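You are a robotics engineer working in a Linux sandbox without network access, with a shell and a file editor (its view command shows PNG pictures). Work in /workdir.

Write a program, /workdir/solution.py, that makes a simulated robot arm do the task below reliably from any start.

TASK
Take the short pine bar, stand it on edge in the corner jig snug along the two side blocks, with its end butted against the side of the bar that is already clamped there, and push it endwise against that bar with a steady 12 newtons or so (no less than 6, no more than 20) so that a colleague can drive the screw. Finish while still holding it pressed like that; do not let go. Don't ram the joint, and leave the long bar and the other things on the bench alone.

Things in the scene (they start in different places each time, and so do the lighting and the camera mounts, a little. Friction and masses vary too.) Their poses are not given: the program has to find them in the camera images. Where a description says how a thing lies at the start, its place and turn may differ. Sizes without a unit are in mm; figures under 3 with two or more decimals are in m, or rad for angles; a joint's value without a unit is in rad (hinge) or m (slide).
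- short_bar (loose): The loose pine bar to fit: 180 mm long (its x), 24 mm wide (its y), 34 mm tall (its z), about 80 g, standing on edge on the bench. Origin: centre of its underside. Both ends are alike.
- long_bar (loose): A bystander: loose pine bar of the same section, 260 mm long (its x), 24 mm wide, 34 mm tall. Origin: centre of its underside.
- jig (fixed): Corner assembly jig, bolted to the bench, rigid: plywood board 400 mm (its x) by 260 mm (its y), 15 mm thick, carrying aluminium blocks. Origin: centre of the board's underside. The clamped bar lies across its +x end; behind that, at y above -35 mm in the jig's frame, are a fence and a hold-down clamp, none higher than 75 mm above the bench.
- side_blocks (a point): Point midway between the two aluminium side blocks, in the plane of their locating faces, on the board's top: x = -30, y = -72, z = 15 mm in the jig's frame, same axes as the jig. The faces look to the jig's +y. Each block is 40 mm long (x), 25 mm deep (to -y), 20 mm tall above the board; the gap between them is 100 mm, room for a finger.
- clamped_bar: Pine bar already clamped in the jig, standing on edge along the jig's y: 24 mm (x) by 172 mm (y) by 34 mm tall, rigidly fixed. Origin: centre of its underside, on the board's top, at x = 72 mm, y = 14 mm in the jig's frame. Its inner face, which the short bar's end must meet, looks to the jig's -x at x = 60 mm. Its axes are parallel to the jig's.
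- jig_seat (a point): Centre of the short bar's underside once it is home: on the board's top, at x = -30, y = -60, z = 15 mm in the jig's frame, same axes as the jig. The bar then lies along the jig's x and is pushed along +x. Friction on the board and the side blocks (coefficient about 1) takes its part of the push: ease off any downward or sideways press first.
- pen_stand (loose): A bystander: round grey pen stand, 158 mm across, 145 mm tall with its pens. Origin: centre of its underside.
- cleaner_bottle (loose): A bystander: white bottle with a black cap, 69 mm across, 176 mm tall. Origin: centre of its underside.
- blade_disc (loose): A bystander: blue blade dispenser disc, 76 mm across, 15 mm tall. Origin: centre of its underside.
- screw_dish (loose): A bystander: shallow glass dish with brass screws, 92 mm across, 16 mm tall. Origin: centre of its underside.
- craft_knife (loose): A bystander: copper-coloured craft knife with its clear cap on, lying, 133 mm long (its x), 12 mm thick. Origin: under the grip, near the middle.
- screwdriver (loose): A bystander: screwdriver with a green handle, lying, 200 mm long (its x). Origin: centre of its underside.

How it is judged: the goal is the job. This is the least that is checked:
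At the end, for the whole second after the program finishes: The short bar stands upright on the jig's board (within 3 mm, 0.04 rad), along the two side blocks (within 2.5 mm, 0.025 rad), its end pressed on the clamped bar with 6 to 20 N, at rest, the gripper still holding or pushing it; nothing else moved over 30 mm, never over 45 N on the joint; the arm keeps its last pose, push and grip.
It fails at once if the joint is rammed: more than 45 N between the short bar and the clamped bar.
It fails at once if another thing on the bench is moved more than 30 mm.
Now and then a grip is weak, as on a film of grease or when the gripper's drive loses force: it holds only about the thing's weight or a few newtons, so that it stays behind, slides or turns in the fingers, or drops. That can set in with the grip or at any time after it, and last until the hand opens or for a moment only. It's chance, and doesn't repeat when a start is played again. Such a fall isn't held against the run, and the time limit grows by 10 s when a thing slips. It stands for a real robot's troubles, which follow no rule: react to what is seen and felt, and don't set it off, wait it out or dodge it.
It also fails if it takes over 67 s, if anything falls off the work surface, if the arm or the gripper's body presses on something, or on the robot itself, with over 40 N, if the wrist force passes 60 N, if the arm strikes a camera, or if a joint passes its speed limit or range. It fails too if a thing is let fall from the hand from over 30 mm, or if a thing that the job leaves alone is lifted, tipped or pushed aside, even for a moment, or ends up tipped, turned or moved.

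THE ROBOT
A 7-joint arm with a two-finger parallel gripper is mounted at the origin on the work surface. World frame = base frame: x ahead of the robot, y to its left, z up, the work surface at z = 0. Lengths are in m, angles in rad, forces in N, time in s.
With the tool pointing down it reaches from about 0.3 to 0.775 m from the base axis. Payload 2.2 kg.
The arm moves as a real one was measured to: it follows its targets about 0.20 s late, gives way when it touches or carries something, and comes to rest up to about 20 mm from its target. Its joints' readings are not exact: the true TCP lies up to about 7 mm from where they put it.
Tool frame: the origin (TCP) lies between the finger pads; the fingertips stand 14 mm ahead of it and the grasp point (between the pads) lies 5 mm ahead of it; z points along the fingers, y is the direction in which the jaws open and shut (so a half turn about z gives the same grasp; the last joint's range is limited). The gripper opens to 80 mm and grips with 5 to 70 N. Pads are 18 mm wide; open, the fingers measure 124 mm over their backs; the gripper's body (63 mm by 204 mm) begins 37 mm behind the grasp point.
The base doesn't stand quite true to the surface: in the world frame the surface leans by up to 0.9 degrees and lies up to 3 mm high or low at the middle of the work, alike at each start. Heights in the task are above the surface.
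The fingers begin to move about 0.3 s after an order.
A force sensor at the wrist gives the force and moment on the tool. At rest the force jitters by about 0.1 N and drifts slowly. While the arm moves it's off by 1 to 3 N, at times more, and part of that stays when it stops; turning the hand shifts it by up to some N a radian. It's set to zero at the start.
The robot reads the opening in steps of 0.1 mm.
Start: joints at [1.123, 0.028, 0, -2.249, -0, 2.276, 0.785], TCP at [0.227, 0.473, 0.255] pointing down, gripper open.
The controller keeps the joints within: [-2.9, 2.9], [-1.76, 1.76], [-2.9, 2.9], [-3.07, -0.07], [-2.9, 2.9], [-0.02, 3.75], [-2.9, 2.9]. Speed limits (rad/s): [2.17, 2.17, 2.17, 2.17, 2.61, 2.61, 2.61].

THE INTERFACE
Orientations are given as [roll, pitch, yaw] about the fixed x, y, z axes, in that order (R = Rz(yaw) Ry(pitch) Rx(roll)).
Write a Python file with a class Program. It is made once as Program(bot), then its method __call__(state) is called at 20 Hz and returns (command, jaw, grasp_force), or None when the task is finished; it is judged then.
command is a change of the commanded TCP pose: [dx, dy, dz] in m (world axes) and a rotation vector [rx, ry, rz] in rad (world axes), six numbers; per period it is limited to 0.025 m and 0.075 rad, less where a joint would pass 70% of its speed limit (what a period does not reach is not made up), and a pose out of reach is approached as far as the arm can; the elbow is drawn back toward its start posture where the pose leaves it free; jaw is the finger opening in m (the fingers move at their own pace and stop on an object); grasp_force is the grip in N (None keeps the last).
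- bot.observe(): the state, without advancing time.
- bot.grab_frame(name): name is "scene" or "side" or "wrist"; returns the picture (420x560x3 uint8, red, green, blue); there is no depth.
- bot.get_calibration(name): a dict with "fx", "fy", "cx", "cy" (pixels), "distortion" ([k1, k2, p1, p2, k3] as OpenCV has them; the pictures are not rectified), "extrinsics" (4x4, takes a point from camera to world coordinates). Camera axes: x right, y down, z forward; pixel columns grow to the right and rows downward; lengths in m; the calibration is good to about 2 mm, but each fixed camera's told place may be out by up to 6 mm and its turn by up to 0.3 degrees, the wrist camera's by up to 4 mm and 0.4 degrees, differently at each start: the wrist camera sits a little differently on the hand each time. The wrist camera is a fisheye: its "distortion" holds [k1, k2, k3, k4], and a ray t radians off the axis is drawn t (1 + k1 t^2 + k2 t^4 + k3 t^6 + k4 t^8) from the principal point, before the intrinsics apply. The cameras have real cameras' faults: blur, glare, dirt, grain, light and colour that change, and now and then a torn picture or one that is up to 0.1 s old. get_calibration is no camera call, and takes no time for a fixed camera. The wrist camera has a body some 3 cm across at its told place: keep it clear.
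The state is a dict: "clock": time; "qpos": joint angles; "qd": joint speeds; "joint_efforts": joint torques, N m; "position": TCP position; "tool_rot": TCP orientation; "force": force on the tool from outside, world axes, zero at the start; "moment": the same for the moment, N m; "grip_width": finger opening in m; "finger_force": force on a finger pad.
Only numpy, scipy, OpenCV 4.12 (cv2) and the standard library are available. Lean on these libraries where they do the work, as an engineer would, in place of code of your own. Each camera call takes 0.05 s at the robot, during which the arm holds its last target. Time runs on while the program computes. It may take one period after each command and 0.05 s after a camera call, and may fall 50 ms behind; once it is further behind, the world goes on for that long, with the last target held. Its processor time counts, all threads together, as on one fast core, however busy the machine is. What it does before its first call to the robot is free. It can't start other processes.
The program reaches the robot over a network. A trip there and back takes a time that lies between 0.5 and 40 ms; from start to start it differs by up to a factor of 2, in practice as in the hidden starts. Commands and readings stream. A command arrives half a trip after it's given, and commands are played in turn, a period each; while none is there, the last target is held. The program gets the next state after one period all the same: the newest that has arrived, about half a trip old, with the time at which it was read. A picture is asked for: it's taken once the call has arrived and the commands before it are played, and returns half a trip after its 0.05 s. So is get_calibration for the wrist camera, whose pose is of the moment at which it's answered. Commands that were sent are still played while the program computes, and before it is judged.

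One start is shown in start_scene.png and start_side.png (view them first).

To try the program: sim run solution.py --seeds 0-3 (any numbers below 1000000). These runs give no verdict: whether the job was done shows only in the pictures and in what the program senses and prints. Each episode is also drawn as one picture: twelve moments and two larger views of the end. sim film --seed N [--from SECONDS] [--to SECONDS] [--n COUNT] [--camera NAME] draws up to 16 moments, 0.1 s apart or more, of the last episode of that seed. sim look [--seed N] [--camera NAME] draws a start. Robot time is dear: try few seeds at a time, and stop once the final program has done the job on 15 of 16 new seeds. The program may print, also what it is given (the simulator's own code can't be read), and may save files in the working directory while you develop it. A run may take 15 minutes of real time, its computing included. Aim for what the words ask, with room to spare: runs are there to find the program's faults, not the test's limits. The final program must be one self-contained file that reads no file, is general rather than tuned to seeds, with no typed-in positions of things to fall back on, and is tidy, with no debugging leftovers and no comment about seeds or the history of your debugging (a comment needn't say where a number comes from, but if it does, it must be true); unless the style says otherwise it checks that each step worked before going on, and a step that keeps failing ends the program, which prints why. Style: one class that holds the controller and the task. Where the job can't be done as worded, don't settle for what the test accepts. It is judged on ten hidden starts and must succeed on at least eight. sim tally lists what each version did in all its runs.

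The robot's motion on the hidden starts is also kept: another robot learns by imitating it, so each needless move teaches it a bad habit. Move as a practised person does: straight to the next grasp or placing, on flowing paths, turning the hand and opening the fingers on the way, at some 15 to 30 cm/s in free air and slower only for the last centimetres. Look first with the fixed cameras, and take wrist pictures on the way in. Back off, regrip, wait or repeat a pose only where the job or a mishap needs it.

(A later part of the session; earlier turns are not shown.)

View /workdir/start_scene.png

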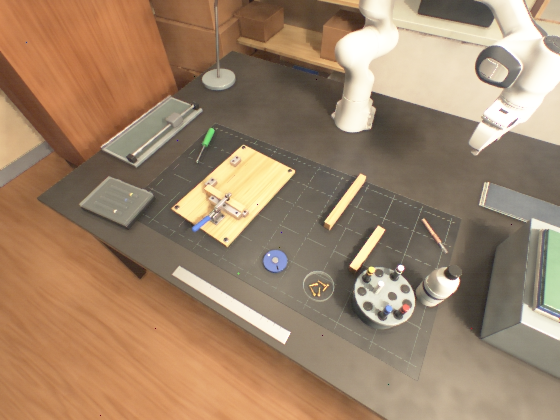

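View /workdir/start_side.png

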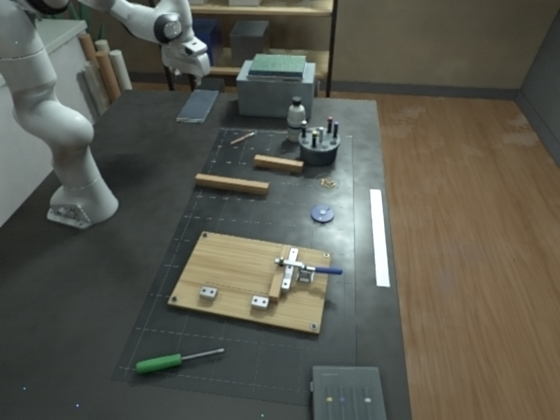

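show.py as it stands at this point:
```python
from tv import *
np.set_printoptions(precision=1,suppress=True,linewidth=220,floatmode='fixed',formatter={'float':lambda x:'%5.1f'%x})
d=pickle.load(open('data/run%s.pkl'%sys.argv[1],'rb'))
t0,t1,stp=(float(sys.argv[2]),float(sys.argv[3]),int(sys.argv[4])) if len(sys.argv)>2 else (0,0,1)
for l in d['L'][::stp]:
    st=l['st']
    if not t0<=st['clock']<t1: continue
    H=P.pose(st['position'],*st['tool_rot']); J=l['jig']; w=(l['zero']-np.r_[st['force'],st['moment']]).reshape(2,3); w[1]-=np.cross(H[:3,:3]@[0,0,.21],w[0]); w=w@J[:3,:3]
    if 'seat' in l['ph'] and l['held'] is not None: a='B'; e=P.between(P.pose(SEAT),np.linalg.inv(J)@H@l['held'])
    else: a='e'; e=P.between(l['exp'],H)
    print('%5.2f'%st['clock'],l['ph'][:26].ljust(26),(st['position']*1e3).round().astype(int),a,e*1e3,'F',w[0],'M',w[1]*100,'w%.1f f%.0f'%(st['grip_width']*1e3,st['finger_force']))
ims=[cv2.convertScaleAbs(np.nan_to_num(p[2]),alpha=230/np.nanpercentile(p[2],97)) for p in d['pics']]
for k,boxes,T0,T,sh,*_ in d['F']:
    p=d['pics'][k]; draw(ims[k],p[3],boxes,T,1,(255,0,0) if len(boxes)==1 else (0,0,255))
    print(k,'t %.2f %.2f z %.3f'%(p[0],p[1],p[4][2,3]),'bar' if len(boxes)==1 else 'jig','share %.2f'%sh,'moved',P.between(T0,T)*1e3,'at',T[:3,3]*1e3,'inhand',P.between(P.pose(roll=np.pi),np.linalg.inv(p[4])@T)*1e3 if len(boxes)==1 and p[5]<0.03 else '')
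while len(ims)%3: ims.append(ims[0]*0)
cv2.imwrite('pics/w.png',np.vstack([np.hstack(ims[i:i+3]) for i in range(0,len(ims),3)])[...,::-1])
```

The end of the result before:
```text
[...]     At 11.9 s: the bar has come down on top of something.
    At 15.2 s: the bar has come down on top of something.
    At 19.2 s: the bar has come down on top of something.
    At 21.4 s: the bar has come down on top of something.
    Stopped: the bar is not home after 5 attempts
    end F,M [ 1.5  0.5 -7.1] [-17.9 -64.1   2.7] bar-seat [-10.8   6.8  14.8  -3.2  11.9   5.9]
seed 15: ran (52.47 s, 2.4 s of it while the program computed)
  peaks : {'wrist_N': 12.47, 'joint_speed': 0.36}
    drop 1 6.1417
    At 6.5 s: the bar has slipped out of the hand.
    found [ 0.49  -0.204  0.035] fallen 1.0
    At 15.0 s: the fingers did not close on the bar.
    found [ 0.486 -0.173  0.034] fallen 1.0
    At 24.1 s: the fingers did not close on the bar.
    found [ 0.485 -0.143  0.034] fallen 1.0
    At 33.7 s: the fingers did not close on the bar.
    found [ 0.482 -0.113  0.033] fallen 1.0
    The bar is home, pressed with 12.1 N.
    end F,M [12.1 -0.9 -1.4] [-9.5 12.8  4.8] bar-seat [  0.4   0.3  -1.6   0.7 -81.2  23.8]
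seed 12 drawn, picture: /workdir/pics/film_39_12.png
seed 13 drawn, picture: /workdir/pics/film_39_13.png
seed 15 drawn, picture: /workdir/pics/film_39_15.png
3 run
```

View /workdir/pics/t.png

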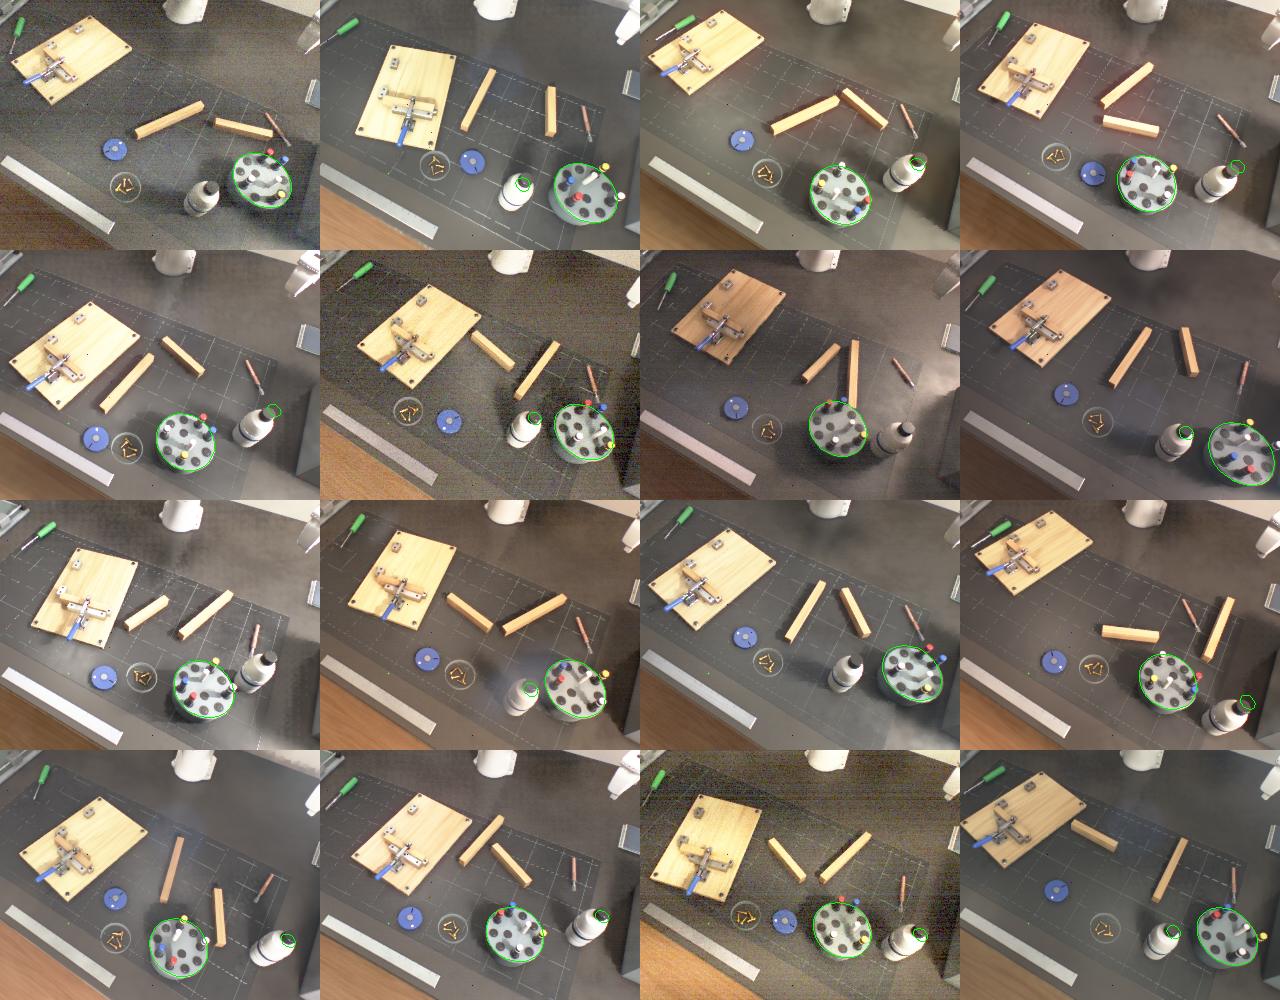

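```bash
cd /workdir; python3 show.py 13 9.8 12.2 2 | cut -c1-200; cp pics/w.png pics/w13.png; python3 show.py 12 | cut -c1-200; python3 show.py 15 10 15.2 2 | cut -c1-200|head -54;  python3 show.py 12 >/dev/null
```

View /workdir/pics/w13.png

View /workdir/pics/w.png

```text
 9.85 pick:160/follow:555        [484 -69  52] e [ -1.5  -0.5   1.9  -4.7   4.5   0.7] F [  0.5  -0.5   0.8] M [  6.0  10.0   1.1] w50.0 f0
 9.95 pick:160/follow:555        [484 -69  46] e [ -1.0  -0.5   0.3  -4.2   4.6   0.7] F [  0.7   0.2   1.0] M [ -8.0  15.7   1.2] w50.0 f0
10.05 pick:161/close:245/wait:56 [485 -69  42] e [ -0.5  -0.6  -1.1  -3.5   4.5   0.4] F [  0.9  -0.1   1.3] M [ -2.0  18.2   0.2] w50.0 f0
10.15 pick:161/close:245/wait:56 [485 -69  40] e [  0.0  -0.6  -1.8  -2.5   4.0   0.0] F [  0.0   0.1   1.4] M [ -5.8   0.4   0.1] w50.0 f0
10.25 pick:161/close:245/wait:56 [486 -69  40] e [  0.4  -0.6  -1.4  -1.3   2.7  -0.6] F [  0.3  -0.2   0.8] M [  1.9   6.7   1.7] w50.0 f0
10.35 pick:161/close:245/wait:56 [486 -69  40] e [  0.6  -0.6  -1.0  -0.3   1.4  -1.2] F [  0.7  -0.1   0.9] M [ -1.6  14.5   1.5] w47.9 f0
10.45 pick:161/close:245/wait:56 [486 -69  40] e [  0.7  -0.5  -0.8   0.6   1.0  -1.5] F [  0.6  -0.0   0.9] M [ -2.3  13.4   1.0] w39.2 f0
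10.55 pick:161/close:245/wait:56 [486 -68  40] e [  0.7  -0.3  -0.8   1.3   1.0  -1.6] F [  0.8  -0.0   0.7] M [ -6.2  16.5   0.0] w29.4 f0
10.65 carry:182                  [486 -68  40] e [  0.8  -0.0  -0.9   2.0   0.8  -1.5] F [  0.5   0.4   1.3] M [ -6.8   8.6  -0.0] w23.7 f50
10.75 carry:182                  [486 -68  40] e [  0.8  -0.0  -2.4   2.6   0.7  -1.8] F [ -0.2   0.1   1.0] M [ -2.4  -4.5  -0.0] w23.7 f50
10.85 carry:182                  [486 -68  41] e [  1.2   0.3  -5.2   2.6  -1.0  -2.0] F [ -0.3  -0.5   0.9] M [  8.4  -8.5   0.1] w23.7 f50
10.95 carry:182                  [488 -68  44] e [  2.2   2.8  -6.8   2.5  -4.0  -0.9] F [  0.0  -0.3  -0.3] M [  6.8   0.1   1.1] w23.7 f50
11.11 carry:182                  [489 -71  53] e [  3.0   8.8  -3.7   3.3  -6.0  -1.0] F [  0.2  -0.2  -0.6] M [  1.5   5.7   0.3] w23.7 f50
11.21 carry:182                  [490 -77  58] e [  2.5  12.6  -0.8   4.1  -6.8  11.4] F [ -0.3  -0.9   0.0] M [ 15.3  -9.4   0.2] w23.7 f50
11.31 carry:182                  [490 -88  61] e [  1.7  16.1   0.8   4.1  -5.9  31.5] F [ -0.6  -1.7  -0.6] M [ 27.5  -7.5  -1.2] w23.7 f50
11.41 carry:182                  [ 491 -106   63] e [  0.5  13.3   2.1   1.0  -4.1  26.4] F [ -0.8   0.9  -1.3] M [-15.0 -16.9   0.3] w23.7 f50
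11.51 carry:182                  [ 491 -127   64] e [ -0.5   6.4   3.5  -2.0  -3.6   7.7] F [  1.0   0.9   0.7] M [ -5.2  21.8   1.7] w23.7 f50
11.61 carry:182                  [ 492 -145   64] e [ -1.1   0.5   4.4  -3.2  -3.4  -4.9] F [  0.1   1.5   1.2] M [-18.2   4.4   1.5] w23.7 f50
11.71 carry:182                  [ 492 -157   63] e [ -1.5  -3.6   4.9  -4.1  -2.9  -8.6] F [  0.2   1.0   0.3] M [-19.9   4.0   0.6] w23.7 f50
11.81 carry:182                  [ 492 -165   61] e [ -1.6  -6.0   5.3  -5.1  -2.2  -8.1] F [  0.3  -0.3  -0.7] M [  7.0   6.5  -1.3] w23.7 f50
11.91 carry:182                  [ 493 -167   59] e [  0.0   0.0  -0.2   0.0   0.0   0.0] F [ -0.6  -0.5  -1.0] M [  6.8 -11.1   0.6] w23.9 f21
12.01 carry:182                  [ 494 -165   56] e [  0.4   1.8  -5.0   2.3   2.8   3.4] F [ -0.3  -0.0   1.1] M [ -6.1  -6.0  -1.2] w23.9 f9
12.11 carry:182                  [ 493 -163   54] e [  0.2   3.8 -11.2   4.2   5.7   6.2] F [  0.7  -0.4   1.2] M [  3.5   5.7   0.4] w23.9 f8
0 t 2.54 2.60 z 0.125 bar share 1.00 moved [ 13.1  -5.0  -1.1  -0.1  -0.5 -24.8] at [489.2 245.4  19.9] inhand 
1 t 2.70 2.75 z 0.100 bar share 1.00 moved [ -1.0   0.4   3.9   0.0   0.2   7.9] at [488.2 245.8  23.8] inhand 
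2 t 4.65 4.70 z 0.035 bar share 1.00 moved [  2.0  -1.7   0.3   0.0   0.0   0.0] at [491.6 245.3  30.3] inhand [ -7.0   2.6   4.5  -0.0  -3.7  -0.0]
3 t 7.25 7.62 z 0.219 jig share 0.66 moved [  9.9 -13.4   0.9  -0.0  -0.0 -32.5] at [494.5 -173.0  38.2] inhand 
3 t 7.25 7.62 z 0.219 jig share 0.67 moved [  0.2  -0.0   0.2   1.0  -2.2   0.5] at [494.7 -173.0  38.4] inhand 
3 t 7.25 7.62 z 0.219 bar share 0.95 moved [ -4.7  -0.6  -1.2   0.0   0.1   4.3] at [482.5 -70.6  35.2] inhand 
4 t 8.90 8.95 z 0.142 bar share 0.92 moved [ -2.3   1.8   0.3  -0.0  -0.0  -0.6] at [480.1 -68.8  35.5] inhand 
5 t 9.05 9.10 z 0.115 bar share 0.77 moved [  0.0   0.7   0.2  -0.0  -0.1  -3.0] at [480.2 -68.1  35.7] inhand 
6 t 11.00 11.06 z 0.047 bar share 0.39 moved [ -0.5  -3.1  -0.5   0.0   0.0   0.0] at [482.1 -71.4  41.8] inhand [ -6.2   3.1   4.9   0.0   0.9  -0.0]
6 t 11.00 11.06 z 0.047 bar share 0.61 moved [ -2.2  -1.2   8.7  -2.9 -100.7   1.9] at [480.4 -69.5  51.0] inhand [ -8.0   1.4  -4.3   0.0 101.6  -0.0]
6 t 11.00 11.06 z 0.047 bar share 0.83 moved [ -0.4  -0.3   0.2   1.4  46.5  -0.9] at [480.0 -69.8  51.2] inhand [ -8.3   1.7  -4.5   0.0  55.1  -0.0]
7 t 12.36 12.41 z 0.066 bar share 0.83 moved [  0.2  -0.8  -0.3   0.0   0.0   0.0] at [488.2 -163.8  70.6] inhand [ -8.0   2.4  -4.2   0.0  55.1  -0.0]
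8 t 13.06 13.11 z 0.138 jig share 0.73 moved [ -0.1   1.7  -1.9  -0.0   0.0   9.7] at [494.6 -171.4  36.5] inhand 
8 t 13.06 13.11 z 0.138 jig share 0.77 moved [ -2.3   0.4   0.1   0.2  -1.0   0.4] at [492.3 -171.0  36.6] inhand 
9 t 13.41 13.47 z 0.091 bar share 0.78 moved [  0.4  -0.2   0.7   0.0   0.0   0.0] at [485.9 -160.8  96.2] inhand [ -7.6   2.5  -4.9   0.0  55.1   0.0]
9 t 13.41 13.47 z 0.091 jig share 1.00 moved [ -0.6   1.0  -0.6  -0.0   0.0   1.6] at [491.7 -170.0  36.0] inhand 
10 t 15.62 15.67 z 0.052 bar share 0.69 moved [ -1.3   1.1   3.9   0.0   0.0   0.0] at [485.4 -160.0  61.3] inhand [ -9.5   1.7  -8.6   0.0  55.1   0.0]
11 t 16.42 16.47 z 0.137 jig share 0.82 moved [ -1.9  -1.1  -0.0  -0.0   0.0  -2.2] at [489.8 -171.1  35.9] inhand 
11 t 16.42 16.47 z 0.137 jig share 0.83 moved [  1.9  -0.3   0.0   0.4  -1.3   0.2] at [491.7 -171.3  36.0] inhand 
12 t 16.77 16.82 z 0.089 bar share 0.83 moved [  0.3  -1.0  -5.2   0.0   0.0   0.0] at [477.8 -163.6  92.8] inhand [ -8.7   2.5  -3.4   0.0  55.1   0.0]
12 t 16.77 16.82 z 0.089 jig share 0.94 moved [  0.8   1.1  -0.3   0.0   0.0   0.1] at [492.5 -170.2  35.6] inhand 
13 t 19.62 19.68 z 0.048 bar share 0.83 moved [ -0.2   0.3  -2.1   0.0   0.0   0.0] at [484.6 -162.8  50.3] inhand [ -8.6   2.2  -1.3   0.0  55.1   0.0]
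14 t 20.43 20.48 z 0.138 jig share 0.81 moved [ -3.7  -0.7   0.4   0.0   0.0   1.1] at [488.8 -170.9  36.0] inhand 
14 t 20.43 20.48 z 0.138 jig share 0.81 moved [ -0.0   0.0   0.0  -0.2  -0.8   0.1] at [488.7 -170.9  36.1] inhand 
15 t 20.82 20.88 z 0.088 bar share 0.83 moved [ -0.0  -0.3   1.1   0.0   0.0   0.0] at [477.0 -161.5  91.5] inhand [ -8.7   2.5  -2.4   0.0  55.1   0.0]
15 t 20.82 20.88 z 0.088 jig share 0.71 moved [  2.4   0.7  -0.7   0.0   0.0  -1.8] at [491.1 -170.2  35.4] inhand 
0 t 2.66 2.71 z 0.129 bar share 1.00 moved [ 10.8  -3.0   1.8  -0.1  -0.4 -17.2] at [603.7 367.2  22.8] inhand 
1 t 2.81 2.86 z 0.102 bar share 1.00 moved [ -0.6   0.2  -0.6   0.0   0.1   6.8] at [603.1 367.5  22.2] inhand 
2 t 4.76 4.82 z 0.034 bar share 1.00 moved [ -1.3  -1.6   2.7   0.0   0.0   0.0] at [604.1 365.7  31.1] inhand [ -8.2   1.0   2.8   0.0  -3.0   0.0]
3 t 8.37 8.73 z 0.220 jig share 0.67 moved [  5.8 -12.3   2.2   0.0  -0.0 -24.4] at [555.8 -208.7  39.5] inhand 
3 t 8.37 8.73 z 0.220 jig share 0.77 moved [ -0.1  -0.0   0.0   1.7  -6.0   0.3] at [555.8 -208.7  39.6] inhand 
3 t 8.37 8.73 z 0.220 bar share 0.30 moved [  0.2   1.3   0.0  -0.0  -0.1  -7.0] at [447.7 -78.3  37.0] inhand 
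3 t 8.37 8.73 z 0.220 bar share 0.26 moved [ -0.5   1.2  -5.7 -97.6  11.9  -1.8] at [447.2 -77.1  31.2] inhand 
4 t 10.79 10.84 z 0.140 bar share 0.14 moved [-15.3 -23.4  -4.7   0.3   1.1  53.3] at [432.4 -101.7  32.3] inhand 
5 t 10.94 10.99 z 0.119 bar share 0.17 moved [-20.1   1.3   1.6  -0.1  -0.3 -12.8] at [427.6 -77.1  38.6] inhand 
6 t 12.19 12.56 z 0.217 jig share 0.88 moved [ -0.9  -2.9   5.2  -0.0  -0.0  10.2] at [554.9 -211.6  44.7] inhand 
6 t 12.19 12.56 z 0.217 jig share 0.86 moved [  0.1  -0.2   0.1   2.1  -0.5   1.1] at [555.0 -211.8  44.8] inhand 
6 t 12.19 12.56 z 0.217 bar share 0.69 moved [  1.2  -0.5   0.2   0.0   0.2   7.8] at [534.2 -175.8  44.6] inhand 
6 t 12.19 12.56 z 0.217 bar share 0.82 moved [ -0.7   0.1  -0.5 -10.1 -56.1   3.9] at [533.5 -175.7  44.1] inhand 
7 t 14.55 14.60 z 0.150 bar share 0.58 moved [ -8.5   5.3   2.1   0.0   0.1   6.7] at [525.7 -170.4  46.7] inhand 
8 t 14.70 14.76 z 0.125 bar share 0.81 moved [ -1.5   4.2   0.1   0.0   0.1   2.9] at [532.7 -171.5  44.7] inhand 
9 t 16.66 16.71 z 0.055 bar share 0.75 moved [ -1.6   0.3   4.7   0.0   0.0   0.0] at [532.5 -172.1  54.5] inhand [ -8.2   0.1   0.2   0.0  -3.4  -0.0]
10 t 17.66 17.71 z 0.073 bar share 0.70 moved [ -0.9  -3.0   2.0   0.0   0.0   0.0] at [546.0 -205.7  74.7] inhand [ -8.5   3.3  -1.7  -0.0  -3.4  -0.0]
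11 t 18.16 18.21 z 0.146 jig share 1.00 moved [  0.9   5.2  -6.6   0.0   0.0 -11.5] at [555.9 -206.5  38.3] inhand 
11 t 18.16 18.21 z 0.146 jig share 1.00 moved [  0.0   0.0  -0.1  -0.6  -1.0  -0.5] at [555.9 -206.5  38.1] inhand 
12 t 18.61 18.67 z 0.096 bar share 0.78 moved [  0.0   3.4   3.2   0.0   0.0   0.0] at [548.7 -197.5 101.5] inhand [ -9.1   0.0  -5.0  -0.0  -3.4  -0.0]
12 t 18.61 18.67 z 0.096 jig share 0.93 moved [ -1.6   1.3  -0.1  -0.0  -0.0   3.5] at [554.2 -205.2  38.1] inhand 
13 t 19.77 19.82 z 0.056 bar share 0.84 moved [ -0.5  -3.8  -1.5   0.0   0.0   0.0] at [550.6 -201.0  59.8] inhand [ -8.8   3.8  -3.4  -0.0  -3.4   0.0]
14 t 20.47 20.52 z 0.138 jig share 1.00 moved [ -0.1  -0.9   0.4   0.0   0.0  -2.3] at [554.1 -206.1  38.4] inhand 
14 t 20.47 20.52 z 0.138 jig share 1.00 moved [ -0.0  -0.2  -0.3   2.9  -0.6   0.2] at [554.1 -206.3  38.1] inhand 
15 t 20.87 20.92 z 0.089 bar share 0.89 moved [  0.3   4.0   3.3   0.0   0.0   0.0] at [544.4 -195.4  95.7] inhand [ -9.3  -0.1  -6.7  -0.0  -3.4  -0.0]
15 t 20.87 20.92 z 0.089 jig share 0.86 moved [  0.5   0.3  -0.1  -0.0  -0.0   1.0] at [554.5 -206.0  38.0] inhand 
10.03 pick:160/follow:555        [ 493 -199   64] e [ -1.1   0.1   3.0  -4.2   4.9   1.0] F [ -0.4  -1.6  -0.1] M [ 24.6  -6.2  -1.0] w50.0 f0
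10.12 pick:160/follow:555        [ 493 -200   57] e [ -0.8  -0.2   1.5  -3.7   5.3   0.9] F [  0.8  -0.3  -0.1] M [ -2.1  17.7  -0.1] w50.0 f0
10.22 pick:160/follow:555        [ 494 -200   51] e [ -0.5  -0.3  -0.0  -2.9   5.1   0.7] F [  0.5  -0.5  -0.4] M [  1.1  12.3  -0.5] w50.0 f0
10.32 pick:161/close:245/wait:56 [ 494 -200   47] e [ -0.2  -0.4  -1.2  -2.0   4.6   0.4] F [  0.6  -0.6   0.3] M [  4.7  12.9   0.9] w50.0 f0
10.43 pick:161/close:245/wait:56 [ 494 -200   44] e [  0.2  -0.5  -2.1  -0.9   3.6  -0.1] F [ -0.0  -1.0   0.6] M [ 13.1   0.1  -0.4] w50.0 f0
10.53 pick:161/close:245/wait:56 [ 495 -200   43] e [  0.5  -0.5  -1.8   0.4   2.2  -0.8] F [  0.5  -0.9  -0.0] M [  9.2   8.9   0.6] w50.0 f0
10.62 pick:161/close:245/wait:56 [ 495 -200   43] e [  0.7  -0.6  -1.3   1.4   0.9  -1.6] F [  0.1  -0.7   0.2] M [  8.1   3.7   1.0] w50.0 f0
10.72 pick:161/close:245/wait:56 [ 495 -200   43] e [  0.7  -0.5  -1.1   2.6   0.6  -2.1] F [ -0.0  -0.8   0.1] M [ 10.1  -0.0   1.3] w43.8 f0
10.82 pick:161/close:245/wait:56 [ 495 -200   43] e [  0.7  -0.4  -1.0   3.5   0.2  -2.5] F [  0.1  -0.7   0.4] M [ 12.5   5.6   0.8] w34.3 f0
10.93 pick:163/stand_up:319/rele [ 495 -200   43] e [  0.9  -0.3  -0.8   4.1  -0.4  -2.6] F [  0.2  -0.8   0.8] M [ 10.5   5.6  -0.1] w33.7 f50
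11.03 pick:163/stand_up:319/rele [ 495 -200   43] e [  1.0  -0.2  -0.6   4.3  -0.8  -2.5] F [  0.6  -0.9   0.8] M [ 11.8  14.5  -0.3] w33.7 f50
11.12 pick:163/stand_up:319/rele [ 495 -200   44] e [  1.2  -0.1  -0.4   4.2  -1.4  -2.2] F [  0.5  -0.7   0.7] M [  6.1  13.0   0.8] w33.7 f50
11.22 pick:163/stand_up:319/rele [ 496 -200   44] e [  1.6  -0.2  -0.2   3.1  -3.0  -1.2] F [  0.3  -0.7  -0.2] M [  7.0   5.9   1.4] w35.9 f0
11.32 pick:163/stand_up:321/foll [ 496 -200   44] e [  2.0  -0.4  -0.4   1.0  -4.6   2.0] F [  0.2  -0.5  -0.2] M [  3.6   3.8   1.9] w44.5 f0
11.43 pick:163/stand_up:321/foll [ 496 -200   45] e [  2.3  -0.4  -2.3  -0.9  -4.8   5.9] F [ -0.1  -0.7   0.2] M [  7.7  -3.3   1.6] w49.4 f0
11.53 pick:163/stand_up:321/foll [ 497 -200   46] e [  2.9  -0.4  -5.3  -3.9  -5.9   8.1] F [ -0.1  -0.8   0.2] M [  7.8  -2.4  -0.1] w49.9 f0
11.62 pick:163/stand_up:321/foll [ 498 -200   51] e [  3.6   0.5  -6.8  -5.5  -5.8   6.2] F [  0.1  -0.9   0.0] M [ 10.5   1.1   0.8] w50.0 f0
11.72 pick:163/stand_up:321/foll [ 498 -200   58] e [  4.6   2.8  -4.6  -5.3  -5.8   6.1] F [  0.2  -0.4   0.2] M [ -4.3   1.9   0.8] w50.0 f0
11.82 pick:163/stand_up:321/foll [ 498 -203   65] e [  4.7   3.6   0.4  -4.5  -6.5   1.5] F [ -0.3  -1.5  -1.0] M [ 20.1  -6.1   1.5] w50.0 f0
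11.93 pick:163/stand_up:322/wait [ 497 -209   69] e [  3.4   1.0   3.1  -2.9  -6.4  -5.1] F [  0.8  -0.4  -0.1] M [  1.3  17.8   0.8] w50.0 f0
12.03 pick:163/stand_up:327      [ 494 -216   69] e [  1.0  -3.1   2.6  -1.0  -5.0 -10.1] F [  0.7   0.0   0.2] M [  3.7   9.8  -0.4] w50.0 f0
12.12 pick:163/stand_up:327      [ 493 -219   69] e [ -0.7  -5.3   2.1   0.5  -4.7 -12.5] F [ -0.5   0.6   0.5] M [ -8.7 -11.5  -0.1] w50.0 f0
12.22 pick:163/stand_up:327      [ 492 -219   68] e [ -1.0  -4.7   1.4   1.6  -3.9 -11.1] F [ -0.8   0.5  -0.2] M [ -9.1 -17.7   0.7] w50.0 f0
12.32 pick:163/stand_up:327      [ 493 -217   67] e [ -0.7  -1.9  -0.1   3.5  -1.8  -6.0] F [  0.1   0.1  -0.3] M [ -1.8   3.6   1.4] w50.0 f0
12.43 pick:163/stand_up:327      [ 493 -214   65] e [ -0.5   1.2  -2.1   5.7   1.3   0.6] F [ -0.8  -0.5  -0.2] M [  8.9 -18.3  -0.2] w50.0 f0
12.53 pick:163/stand_up:327      [ 493 -212   63] e [ -0.5   3.0  -4.1   6.2   3.7   5.7] F [ -1.1   0.1   0.5] M [ -5.0 -22.7   0.6] w50.0 f0
12.62 pick:163/stand_up:327      [ 492 -212   61] e [ -0.9   3.3  -6.0   5.2   5.3   8.9] F [ -0.6   0.1   0.3] M [ -1.2 -11.9   1.1] w50.0 f0
12.72 pick:163/stand_up:327      [ 492 -212   59] e [ -1.2   3.3  -7.9   4.3   5.7  10.2] F [ -1.2  -0.6   0.4] M [ 12.0 -27.1   0.4] w50.0 f0
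12.82 pick:163/stand_up:327      [ 492 -212   57] e [ -1.4   3.1  -9.8   3.3   4.8   9.8] F [ -1.1  -0.7   0.9] M [ 13.8 -24.4   0.1] w50.0 f0
12.93 pick:163/stand_up:332/foll [ 492 -212   57] e [  0.0  -0.1  -0.0   0.0   0.0   0.0] F [ -0.3  -0.7  -2.1] M [ -3.4 -29.5  -0.7] w50.0 f1
13.03 pick:163/stand_up:332/foll [ 492 -213   57] e [  0.3  -1.5  -0.1  -0.8  -1.6  -5.5] F [  0.4  -1.2  -3.2] M [  1.2 -17.2  -0.7] w50.0 f2
13.12 pick:163/stand_up:332/foll [ 492 -213   57] e [  0.9  -3.7  -0.1  -2.2  -4.8  -7.8] F [  0.9   0.0  -4.7] M [ -9.4 -18.8  -3.1] w50.0 f3
13.22 pick:163/stand_up:332/foll [ 492 -213   57] e [  1.4  -6.1   0.2  -4.8  -7.5  -8.1] F [ -0.3   0.9  -4.8] M [ -4.4 -31.6  -3.9] w50.0 f2
13.32 pick:163/stand_up:332/foll [ 492 -212   57] e [  1.9  -8.2   0.9  -7.1  -9.4  -7.3] F [ -0.2   1.7  -4.8] M [-19.3 -29.0  -3.6] w50.0 f3
13.43 pick:163/stand_up:332/foll [ 491 -209   57] e [  1.9  -8.4   1.9  -6.6  -9.5  -6.0] F [  0.1   0.7  -5.0] M [ -9.0 -31.8  -4.5] w50.0 f3
13.53 pick:163/stand_up:332/foll [ 490 -204   56] e [  1.4  -6.5   2.4  -3.7  -7.5  -4.3] F [  1.3  -0.5  -3.2] M [ -2.0 -13.2  -4.7] w50.0 f2
13.62 pick:163/stand_up:332/foll [ 488 -197   53] e [  0.6  -3.1   1.5  -0.6  -4.9  -2.7] F [ -0.6  -0.6  -0.5] M [  9.4 -13.8  -0.7] w50.0 f0
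13.72 pick:163/stand_up:332/foll [ 487 -191   49] e [ -0.3  -0.7  -0.9   0.6  -2.2  -1.2] F [ -1.5  -0.9   1.3] M [ 14.4 -27.6  -1.4] w50.0 f0
13.82 pick:163/stand_up:332/foll [ 485 -187   45] e [ -0.6  -0.2  -3.3   0.2  -0.2   0.0] F [ -1.6  -0.1   0.3] M [  6.5 -32.8   1.0] w50.0 f0
13.93 pick:163/stand_up:332/foll [ 484 -184   43] e [ -0.6  -0.7  -4.2  -0.8   0.2   0.7] F [ -0.4  -0.6  -0.0] M [ 18.7  -4.9  -0.5] w50.0 f0
14.03 pick:163/stand_up:332/foll [ 484 -181   43] e [ -0.0  -1.1  -4.6  -1.6  -0.1   1.0] F [ -0.7  -0.3   0.6] M [ 12.1 -12.2   0.6] w50.0 f0
14.12 pick:163/stand_up:334/foll [ 484 -178   42] e [  0.4  -0.8  -4.9  -2.0   0.2   1.0] F [ -0.8  -0.3   1.0] M [ 11.5 -13.9  -0.8] w50.0 f0
14.22 pick:163/stand_up:334/foll [ 484 -175   41] e [ -0.1  -0.1  -4.3  -1.9   1.0   1.1] F [ -0.5   0.0   0.3] M [  1.2  -9.7   0.7] w50.0 f0
14.32 pick:163/stand_up:334/foll [ 484 -174   41] e [ -0.6   0.1  -2.6  -1.4   0.9   0.9] F [ -0.8   0.0   0.5] M [  1.6 -22.3  -0.5] w50.0 f0
14.43 pick:163/stand_up:335/clos [ 485 -173   41] e [ -1.1   0.2  -1.1  -0.7   0.7   0.4] F [ -0.9  -0.4   0.2] M [ 13.4 -21.7   0.6] w50.0 f0
14.53 pick:163/stand_up:335/clos [ 485 -172   41] e [ -1.1   0.4  -0.6  -0.2   0.6   0.0] F [ -0.6  -0.3   0.3] M [  9.3 -13.5   0.3] w50.0 f0
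14.62 pick:163/stand_up:335/clos [ 486 -172   41] e [ -0.8   0.3  -0.2  -0.2   0.3   0.0] F [ -0.6  -0.6   0.7] M [ 15.3 -13.8  -0.2] w50.0 f0
14.72 pick:163/stand_up:335/clos [ 486 -172   41] e [ -0.7   0.3   0.2  -0.4  -0.2   0.3] F [ -0.8  -0.2   0.4] M [  3.7 -16.7   0.2] w50.0 f0
14.82 pick:163/stand_up:335/clos [ 487 -172   41] e [ -0.5   0.2   0.5  -0.7  -0.7   0.5] F [ -0.9  -0.3   0.3] M [  5.9 -18.6   0.2] w43.8 f0
14.93 pick:163/stand_up:335/clos [ 487 -172   41] e [ -0.3   0.1   0.7  -1.0  -1.0   0.6] F [ -0.9  -0.1   0.5] M [  1.2 -18.8   0.1] w34.3 f0
15.03 find_again:297/follow:555  [ 487 -172   41] e [ -0.3   0.1   0.0  -1.3  -1.0   0.6] F [ -0.5  -0.1  -0.0] M [  4.8 -15.1   1.5] w33.7 f50
15.12 find_again:297/follow:555  [ 487 -172   41] e [ -0.3   0.1  -2.7  -1.6  -0.8   0.7] F [ -0.9  -0.1   0.6] M [  5.0 -19.2   1.1] w33.7 f50
0 t 3.18 3.23 z 0.124 bar share 1.00 moved [  2.7  -5.6   5.0  -0.1  -0.3 -13.3] at [482.6  19.5  26.0] inhand 
1 t 3.33 3.39 z 0.098 bar share 1.00 moved [  0.0   0.8  -1.3   0.0   0.0   1.9] at [482.6  20.3  24.6] inhand
```

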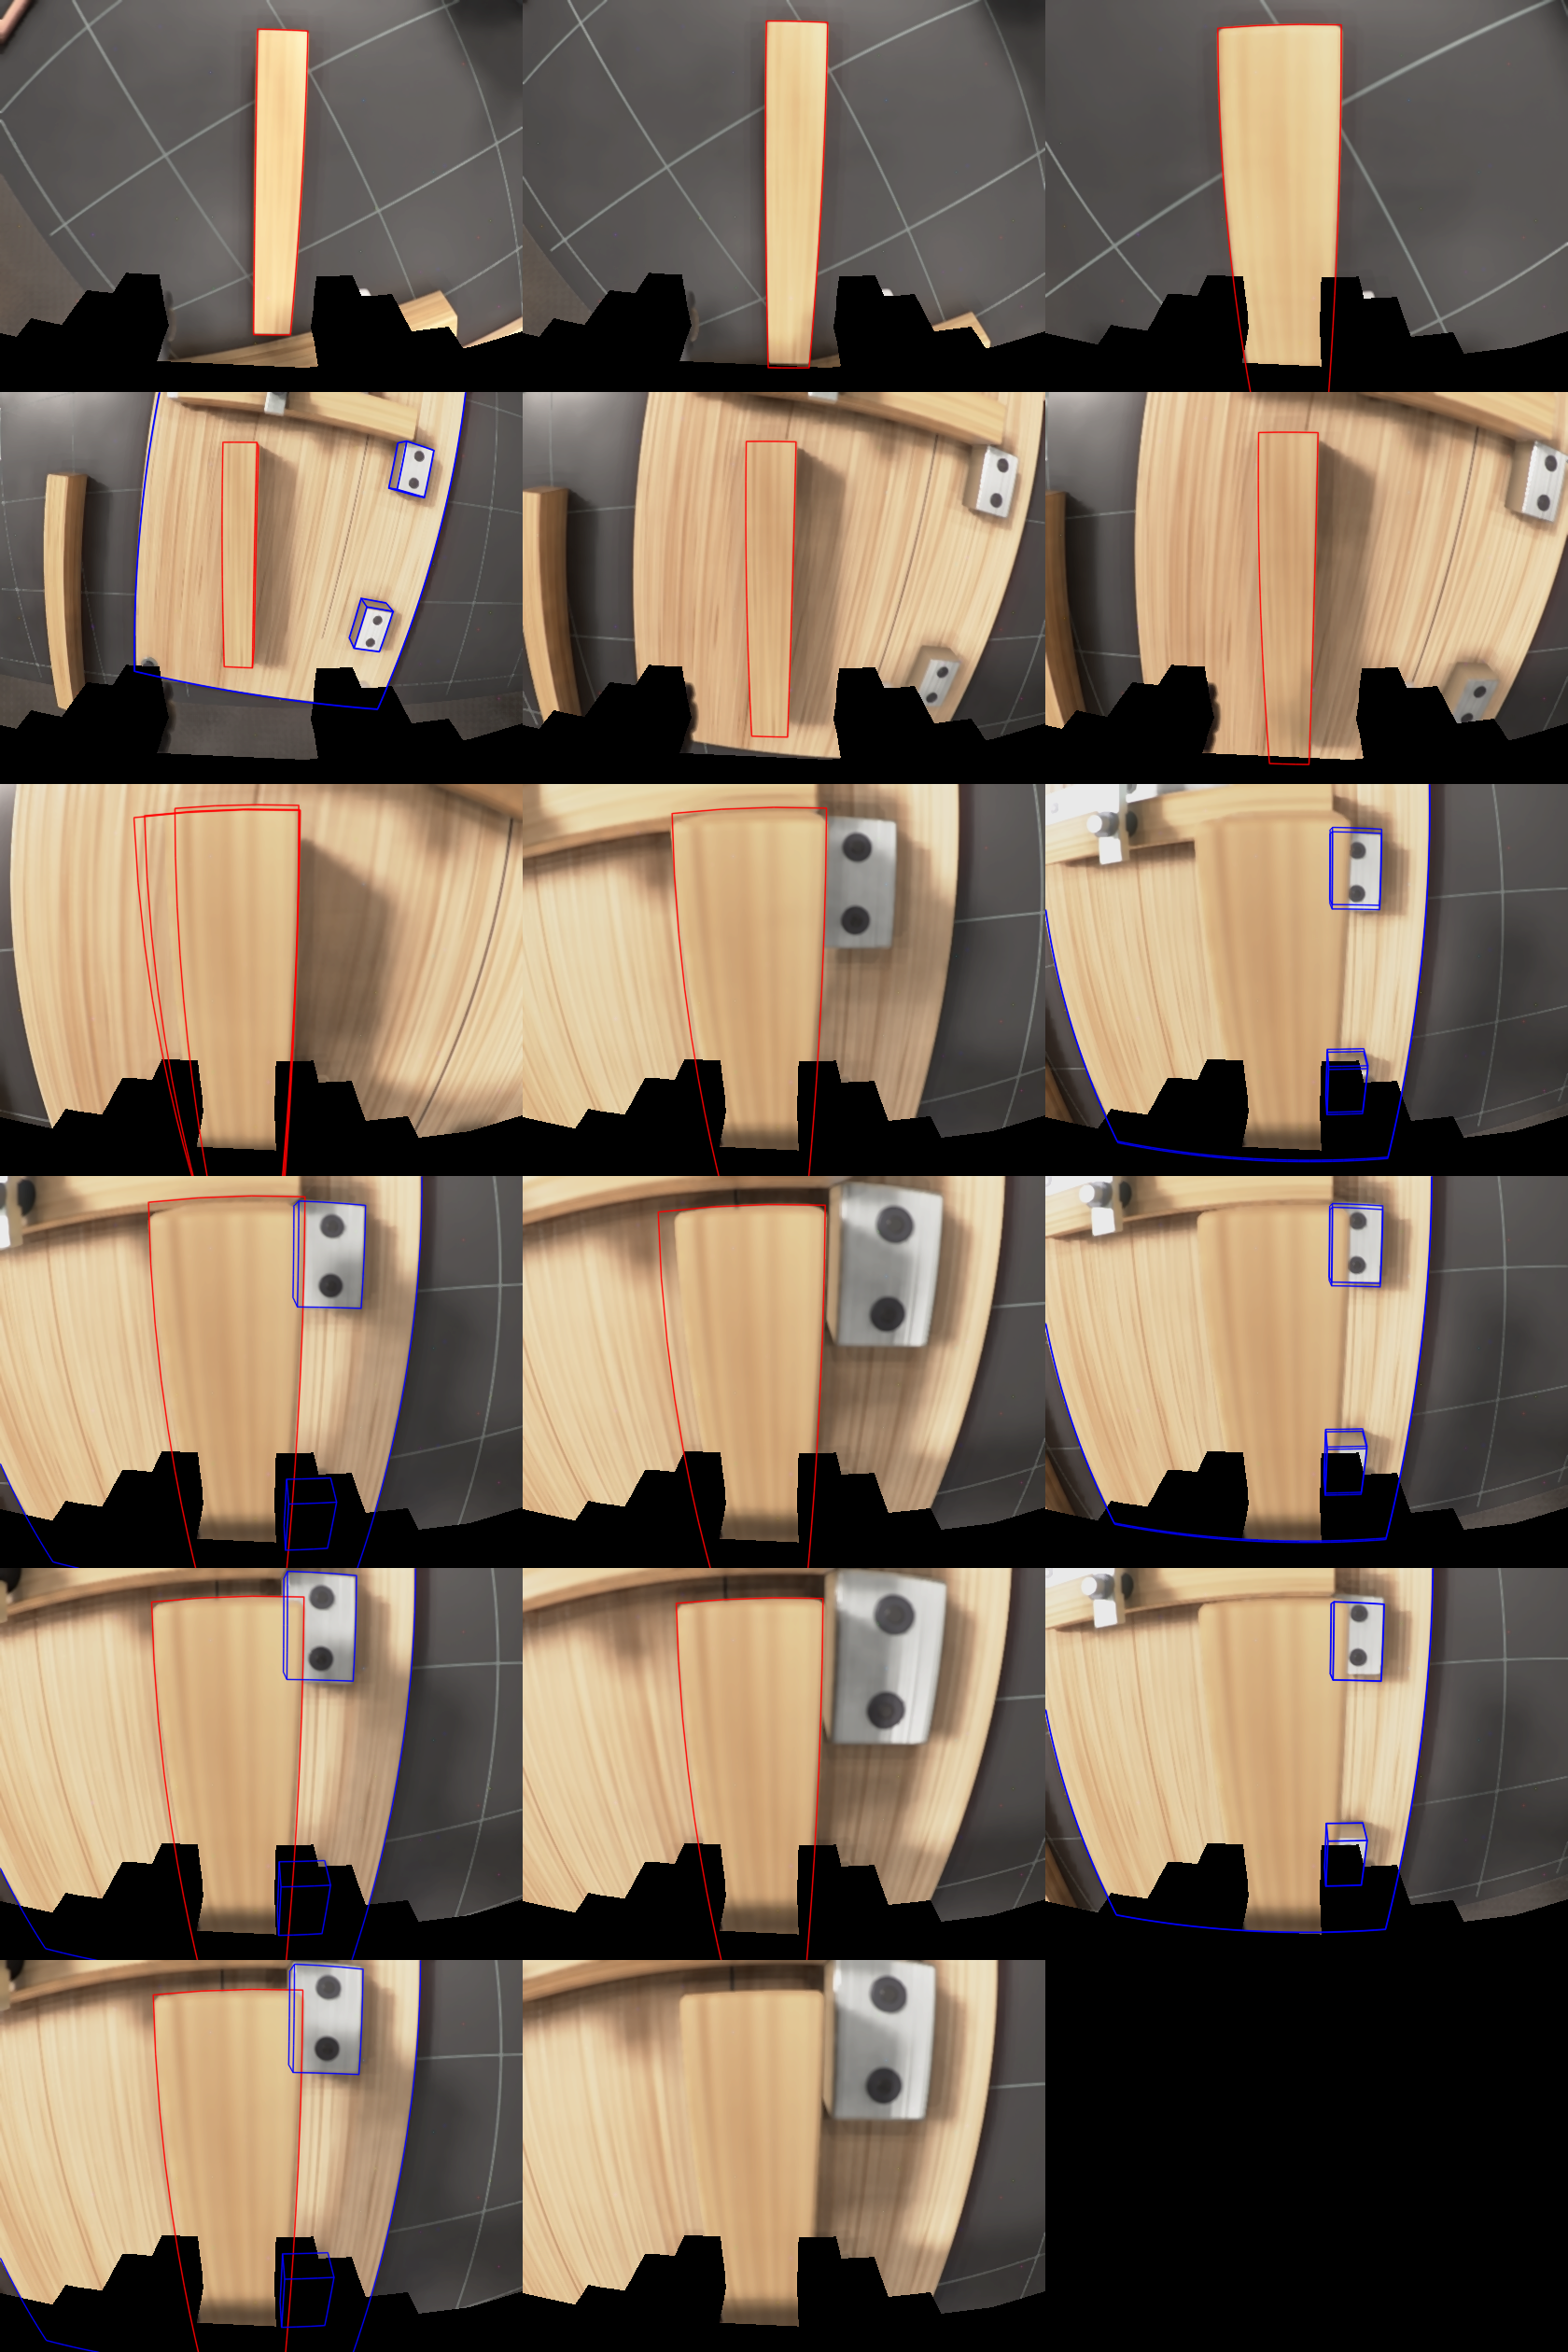

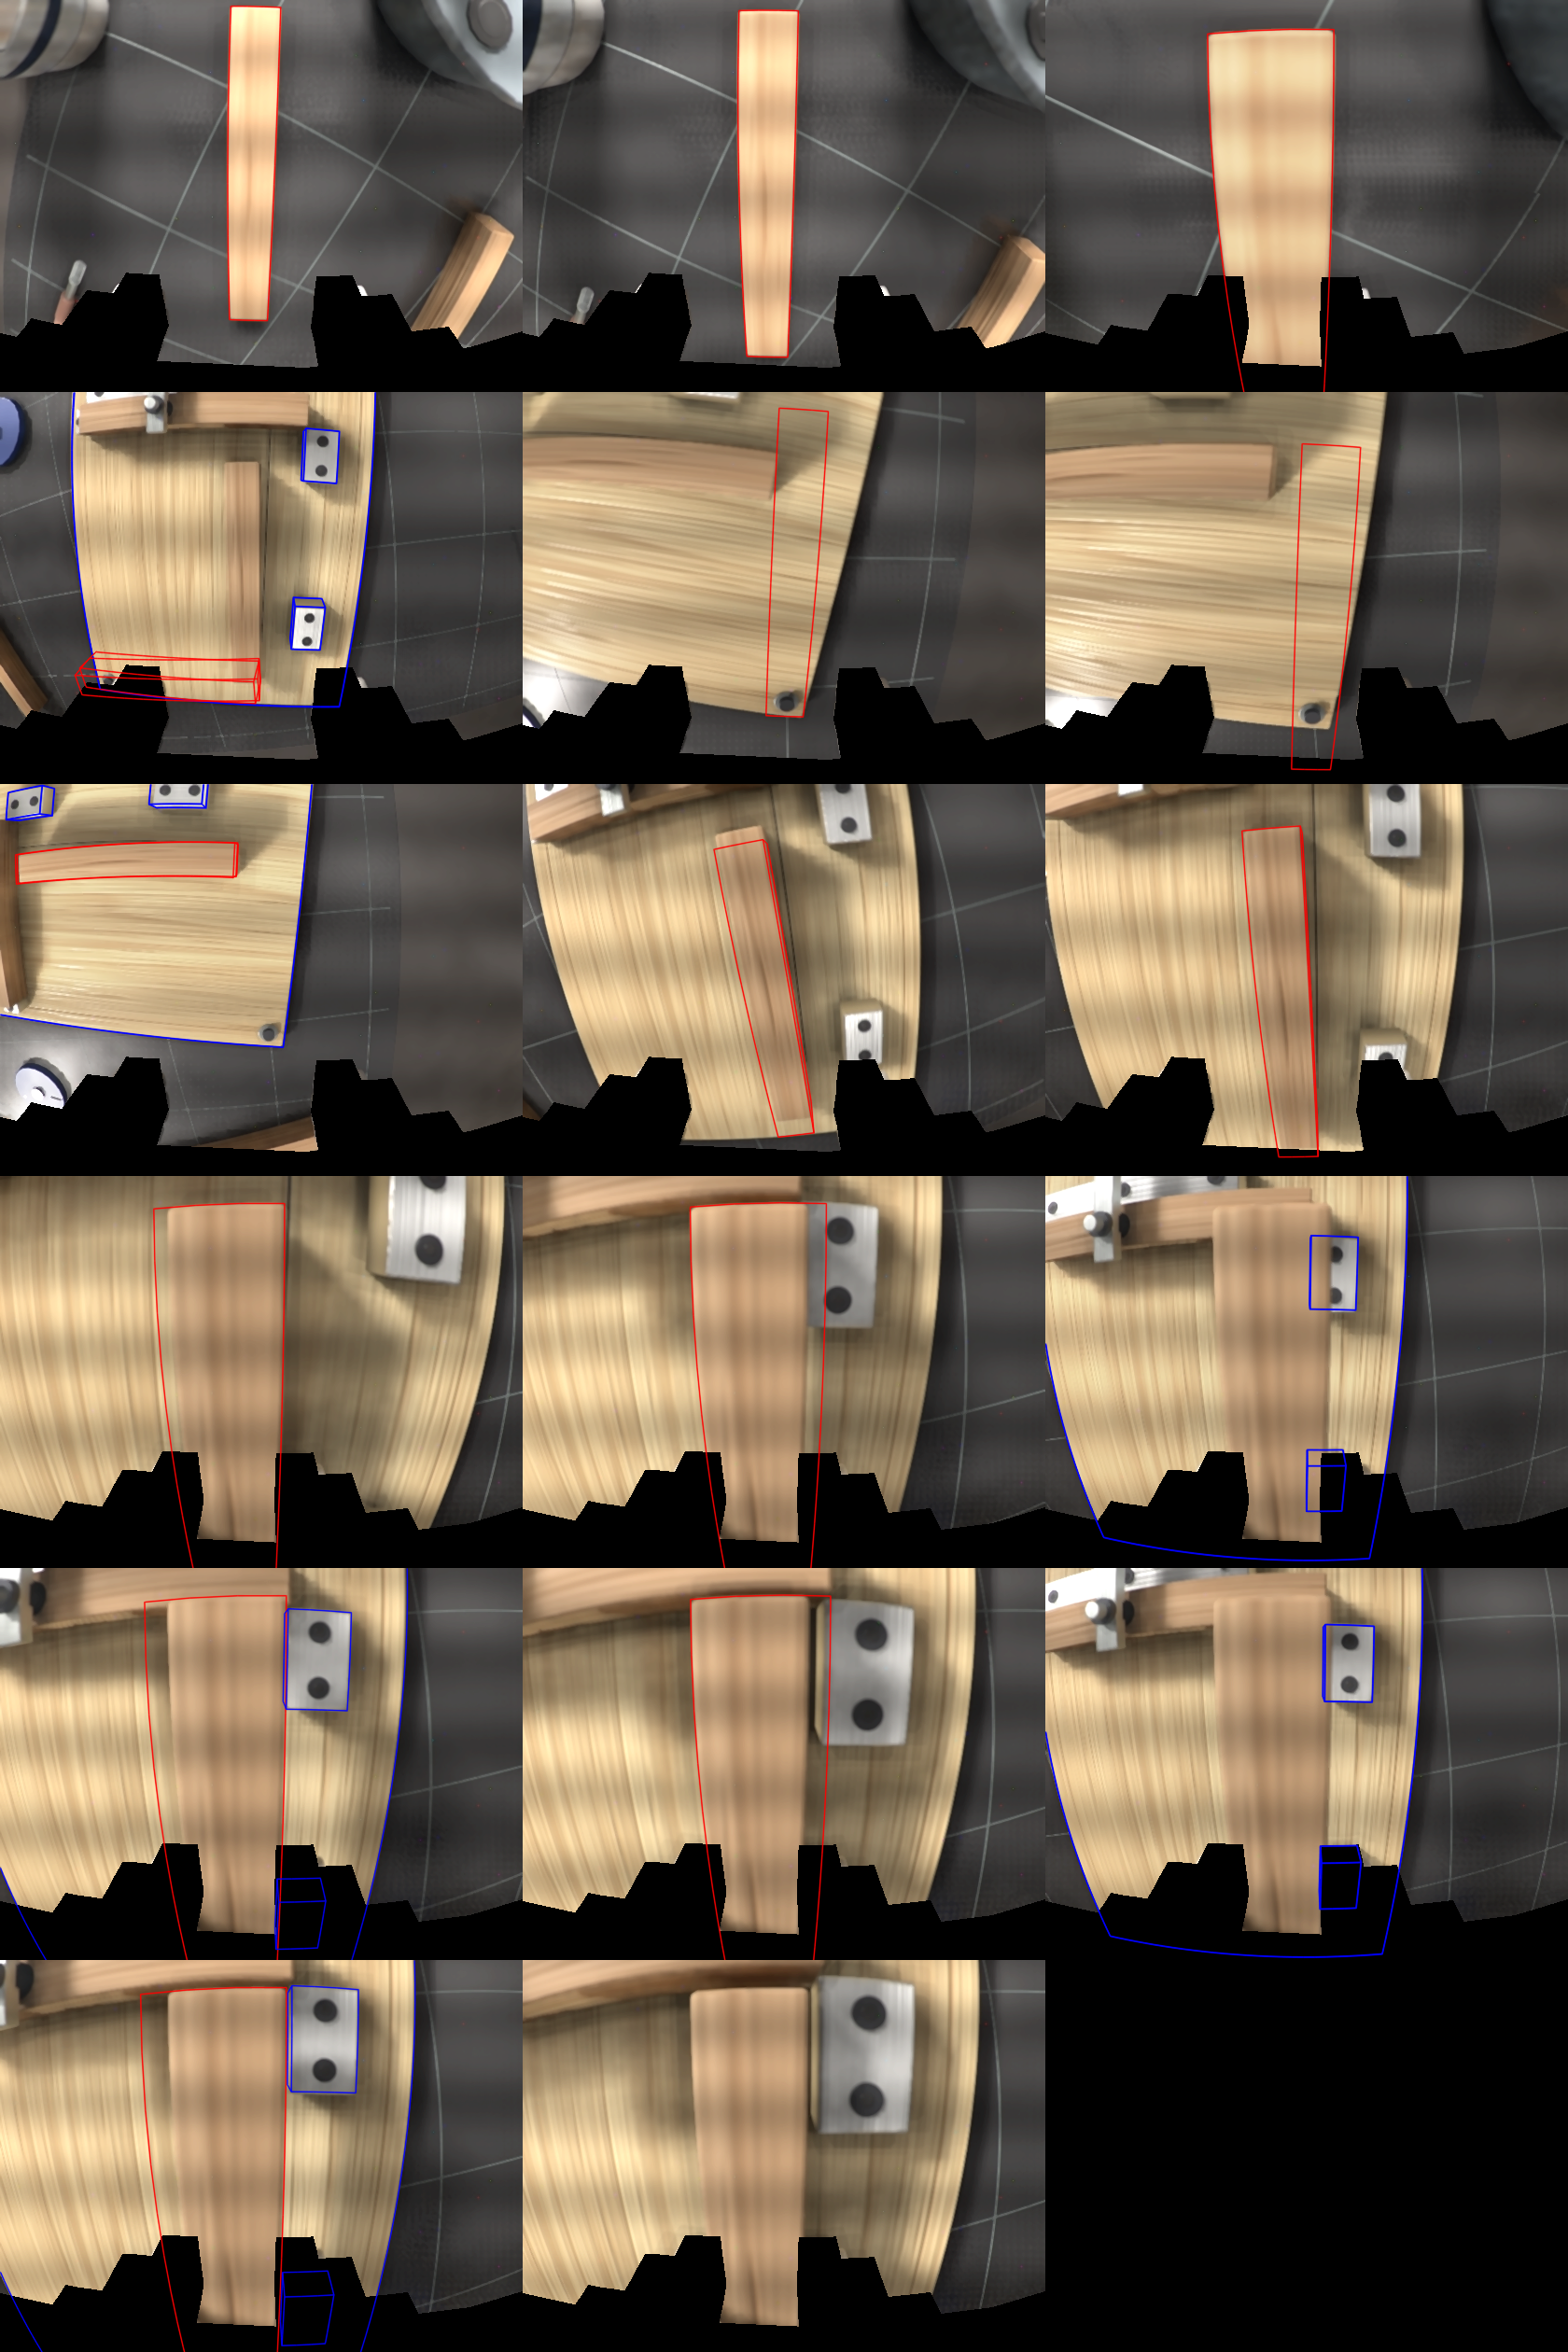

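```bash
cd /workdir; sim film --seed 15 --from 12.7 --to 14.3 --n 12 --camera wrist
```

```text
picture: /workdir/pics/part_0_15.png
```

View /workdir/pics/part_0_15.png

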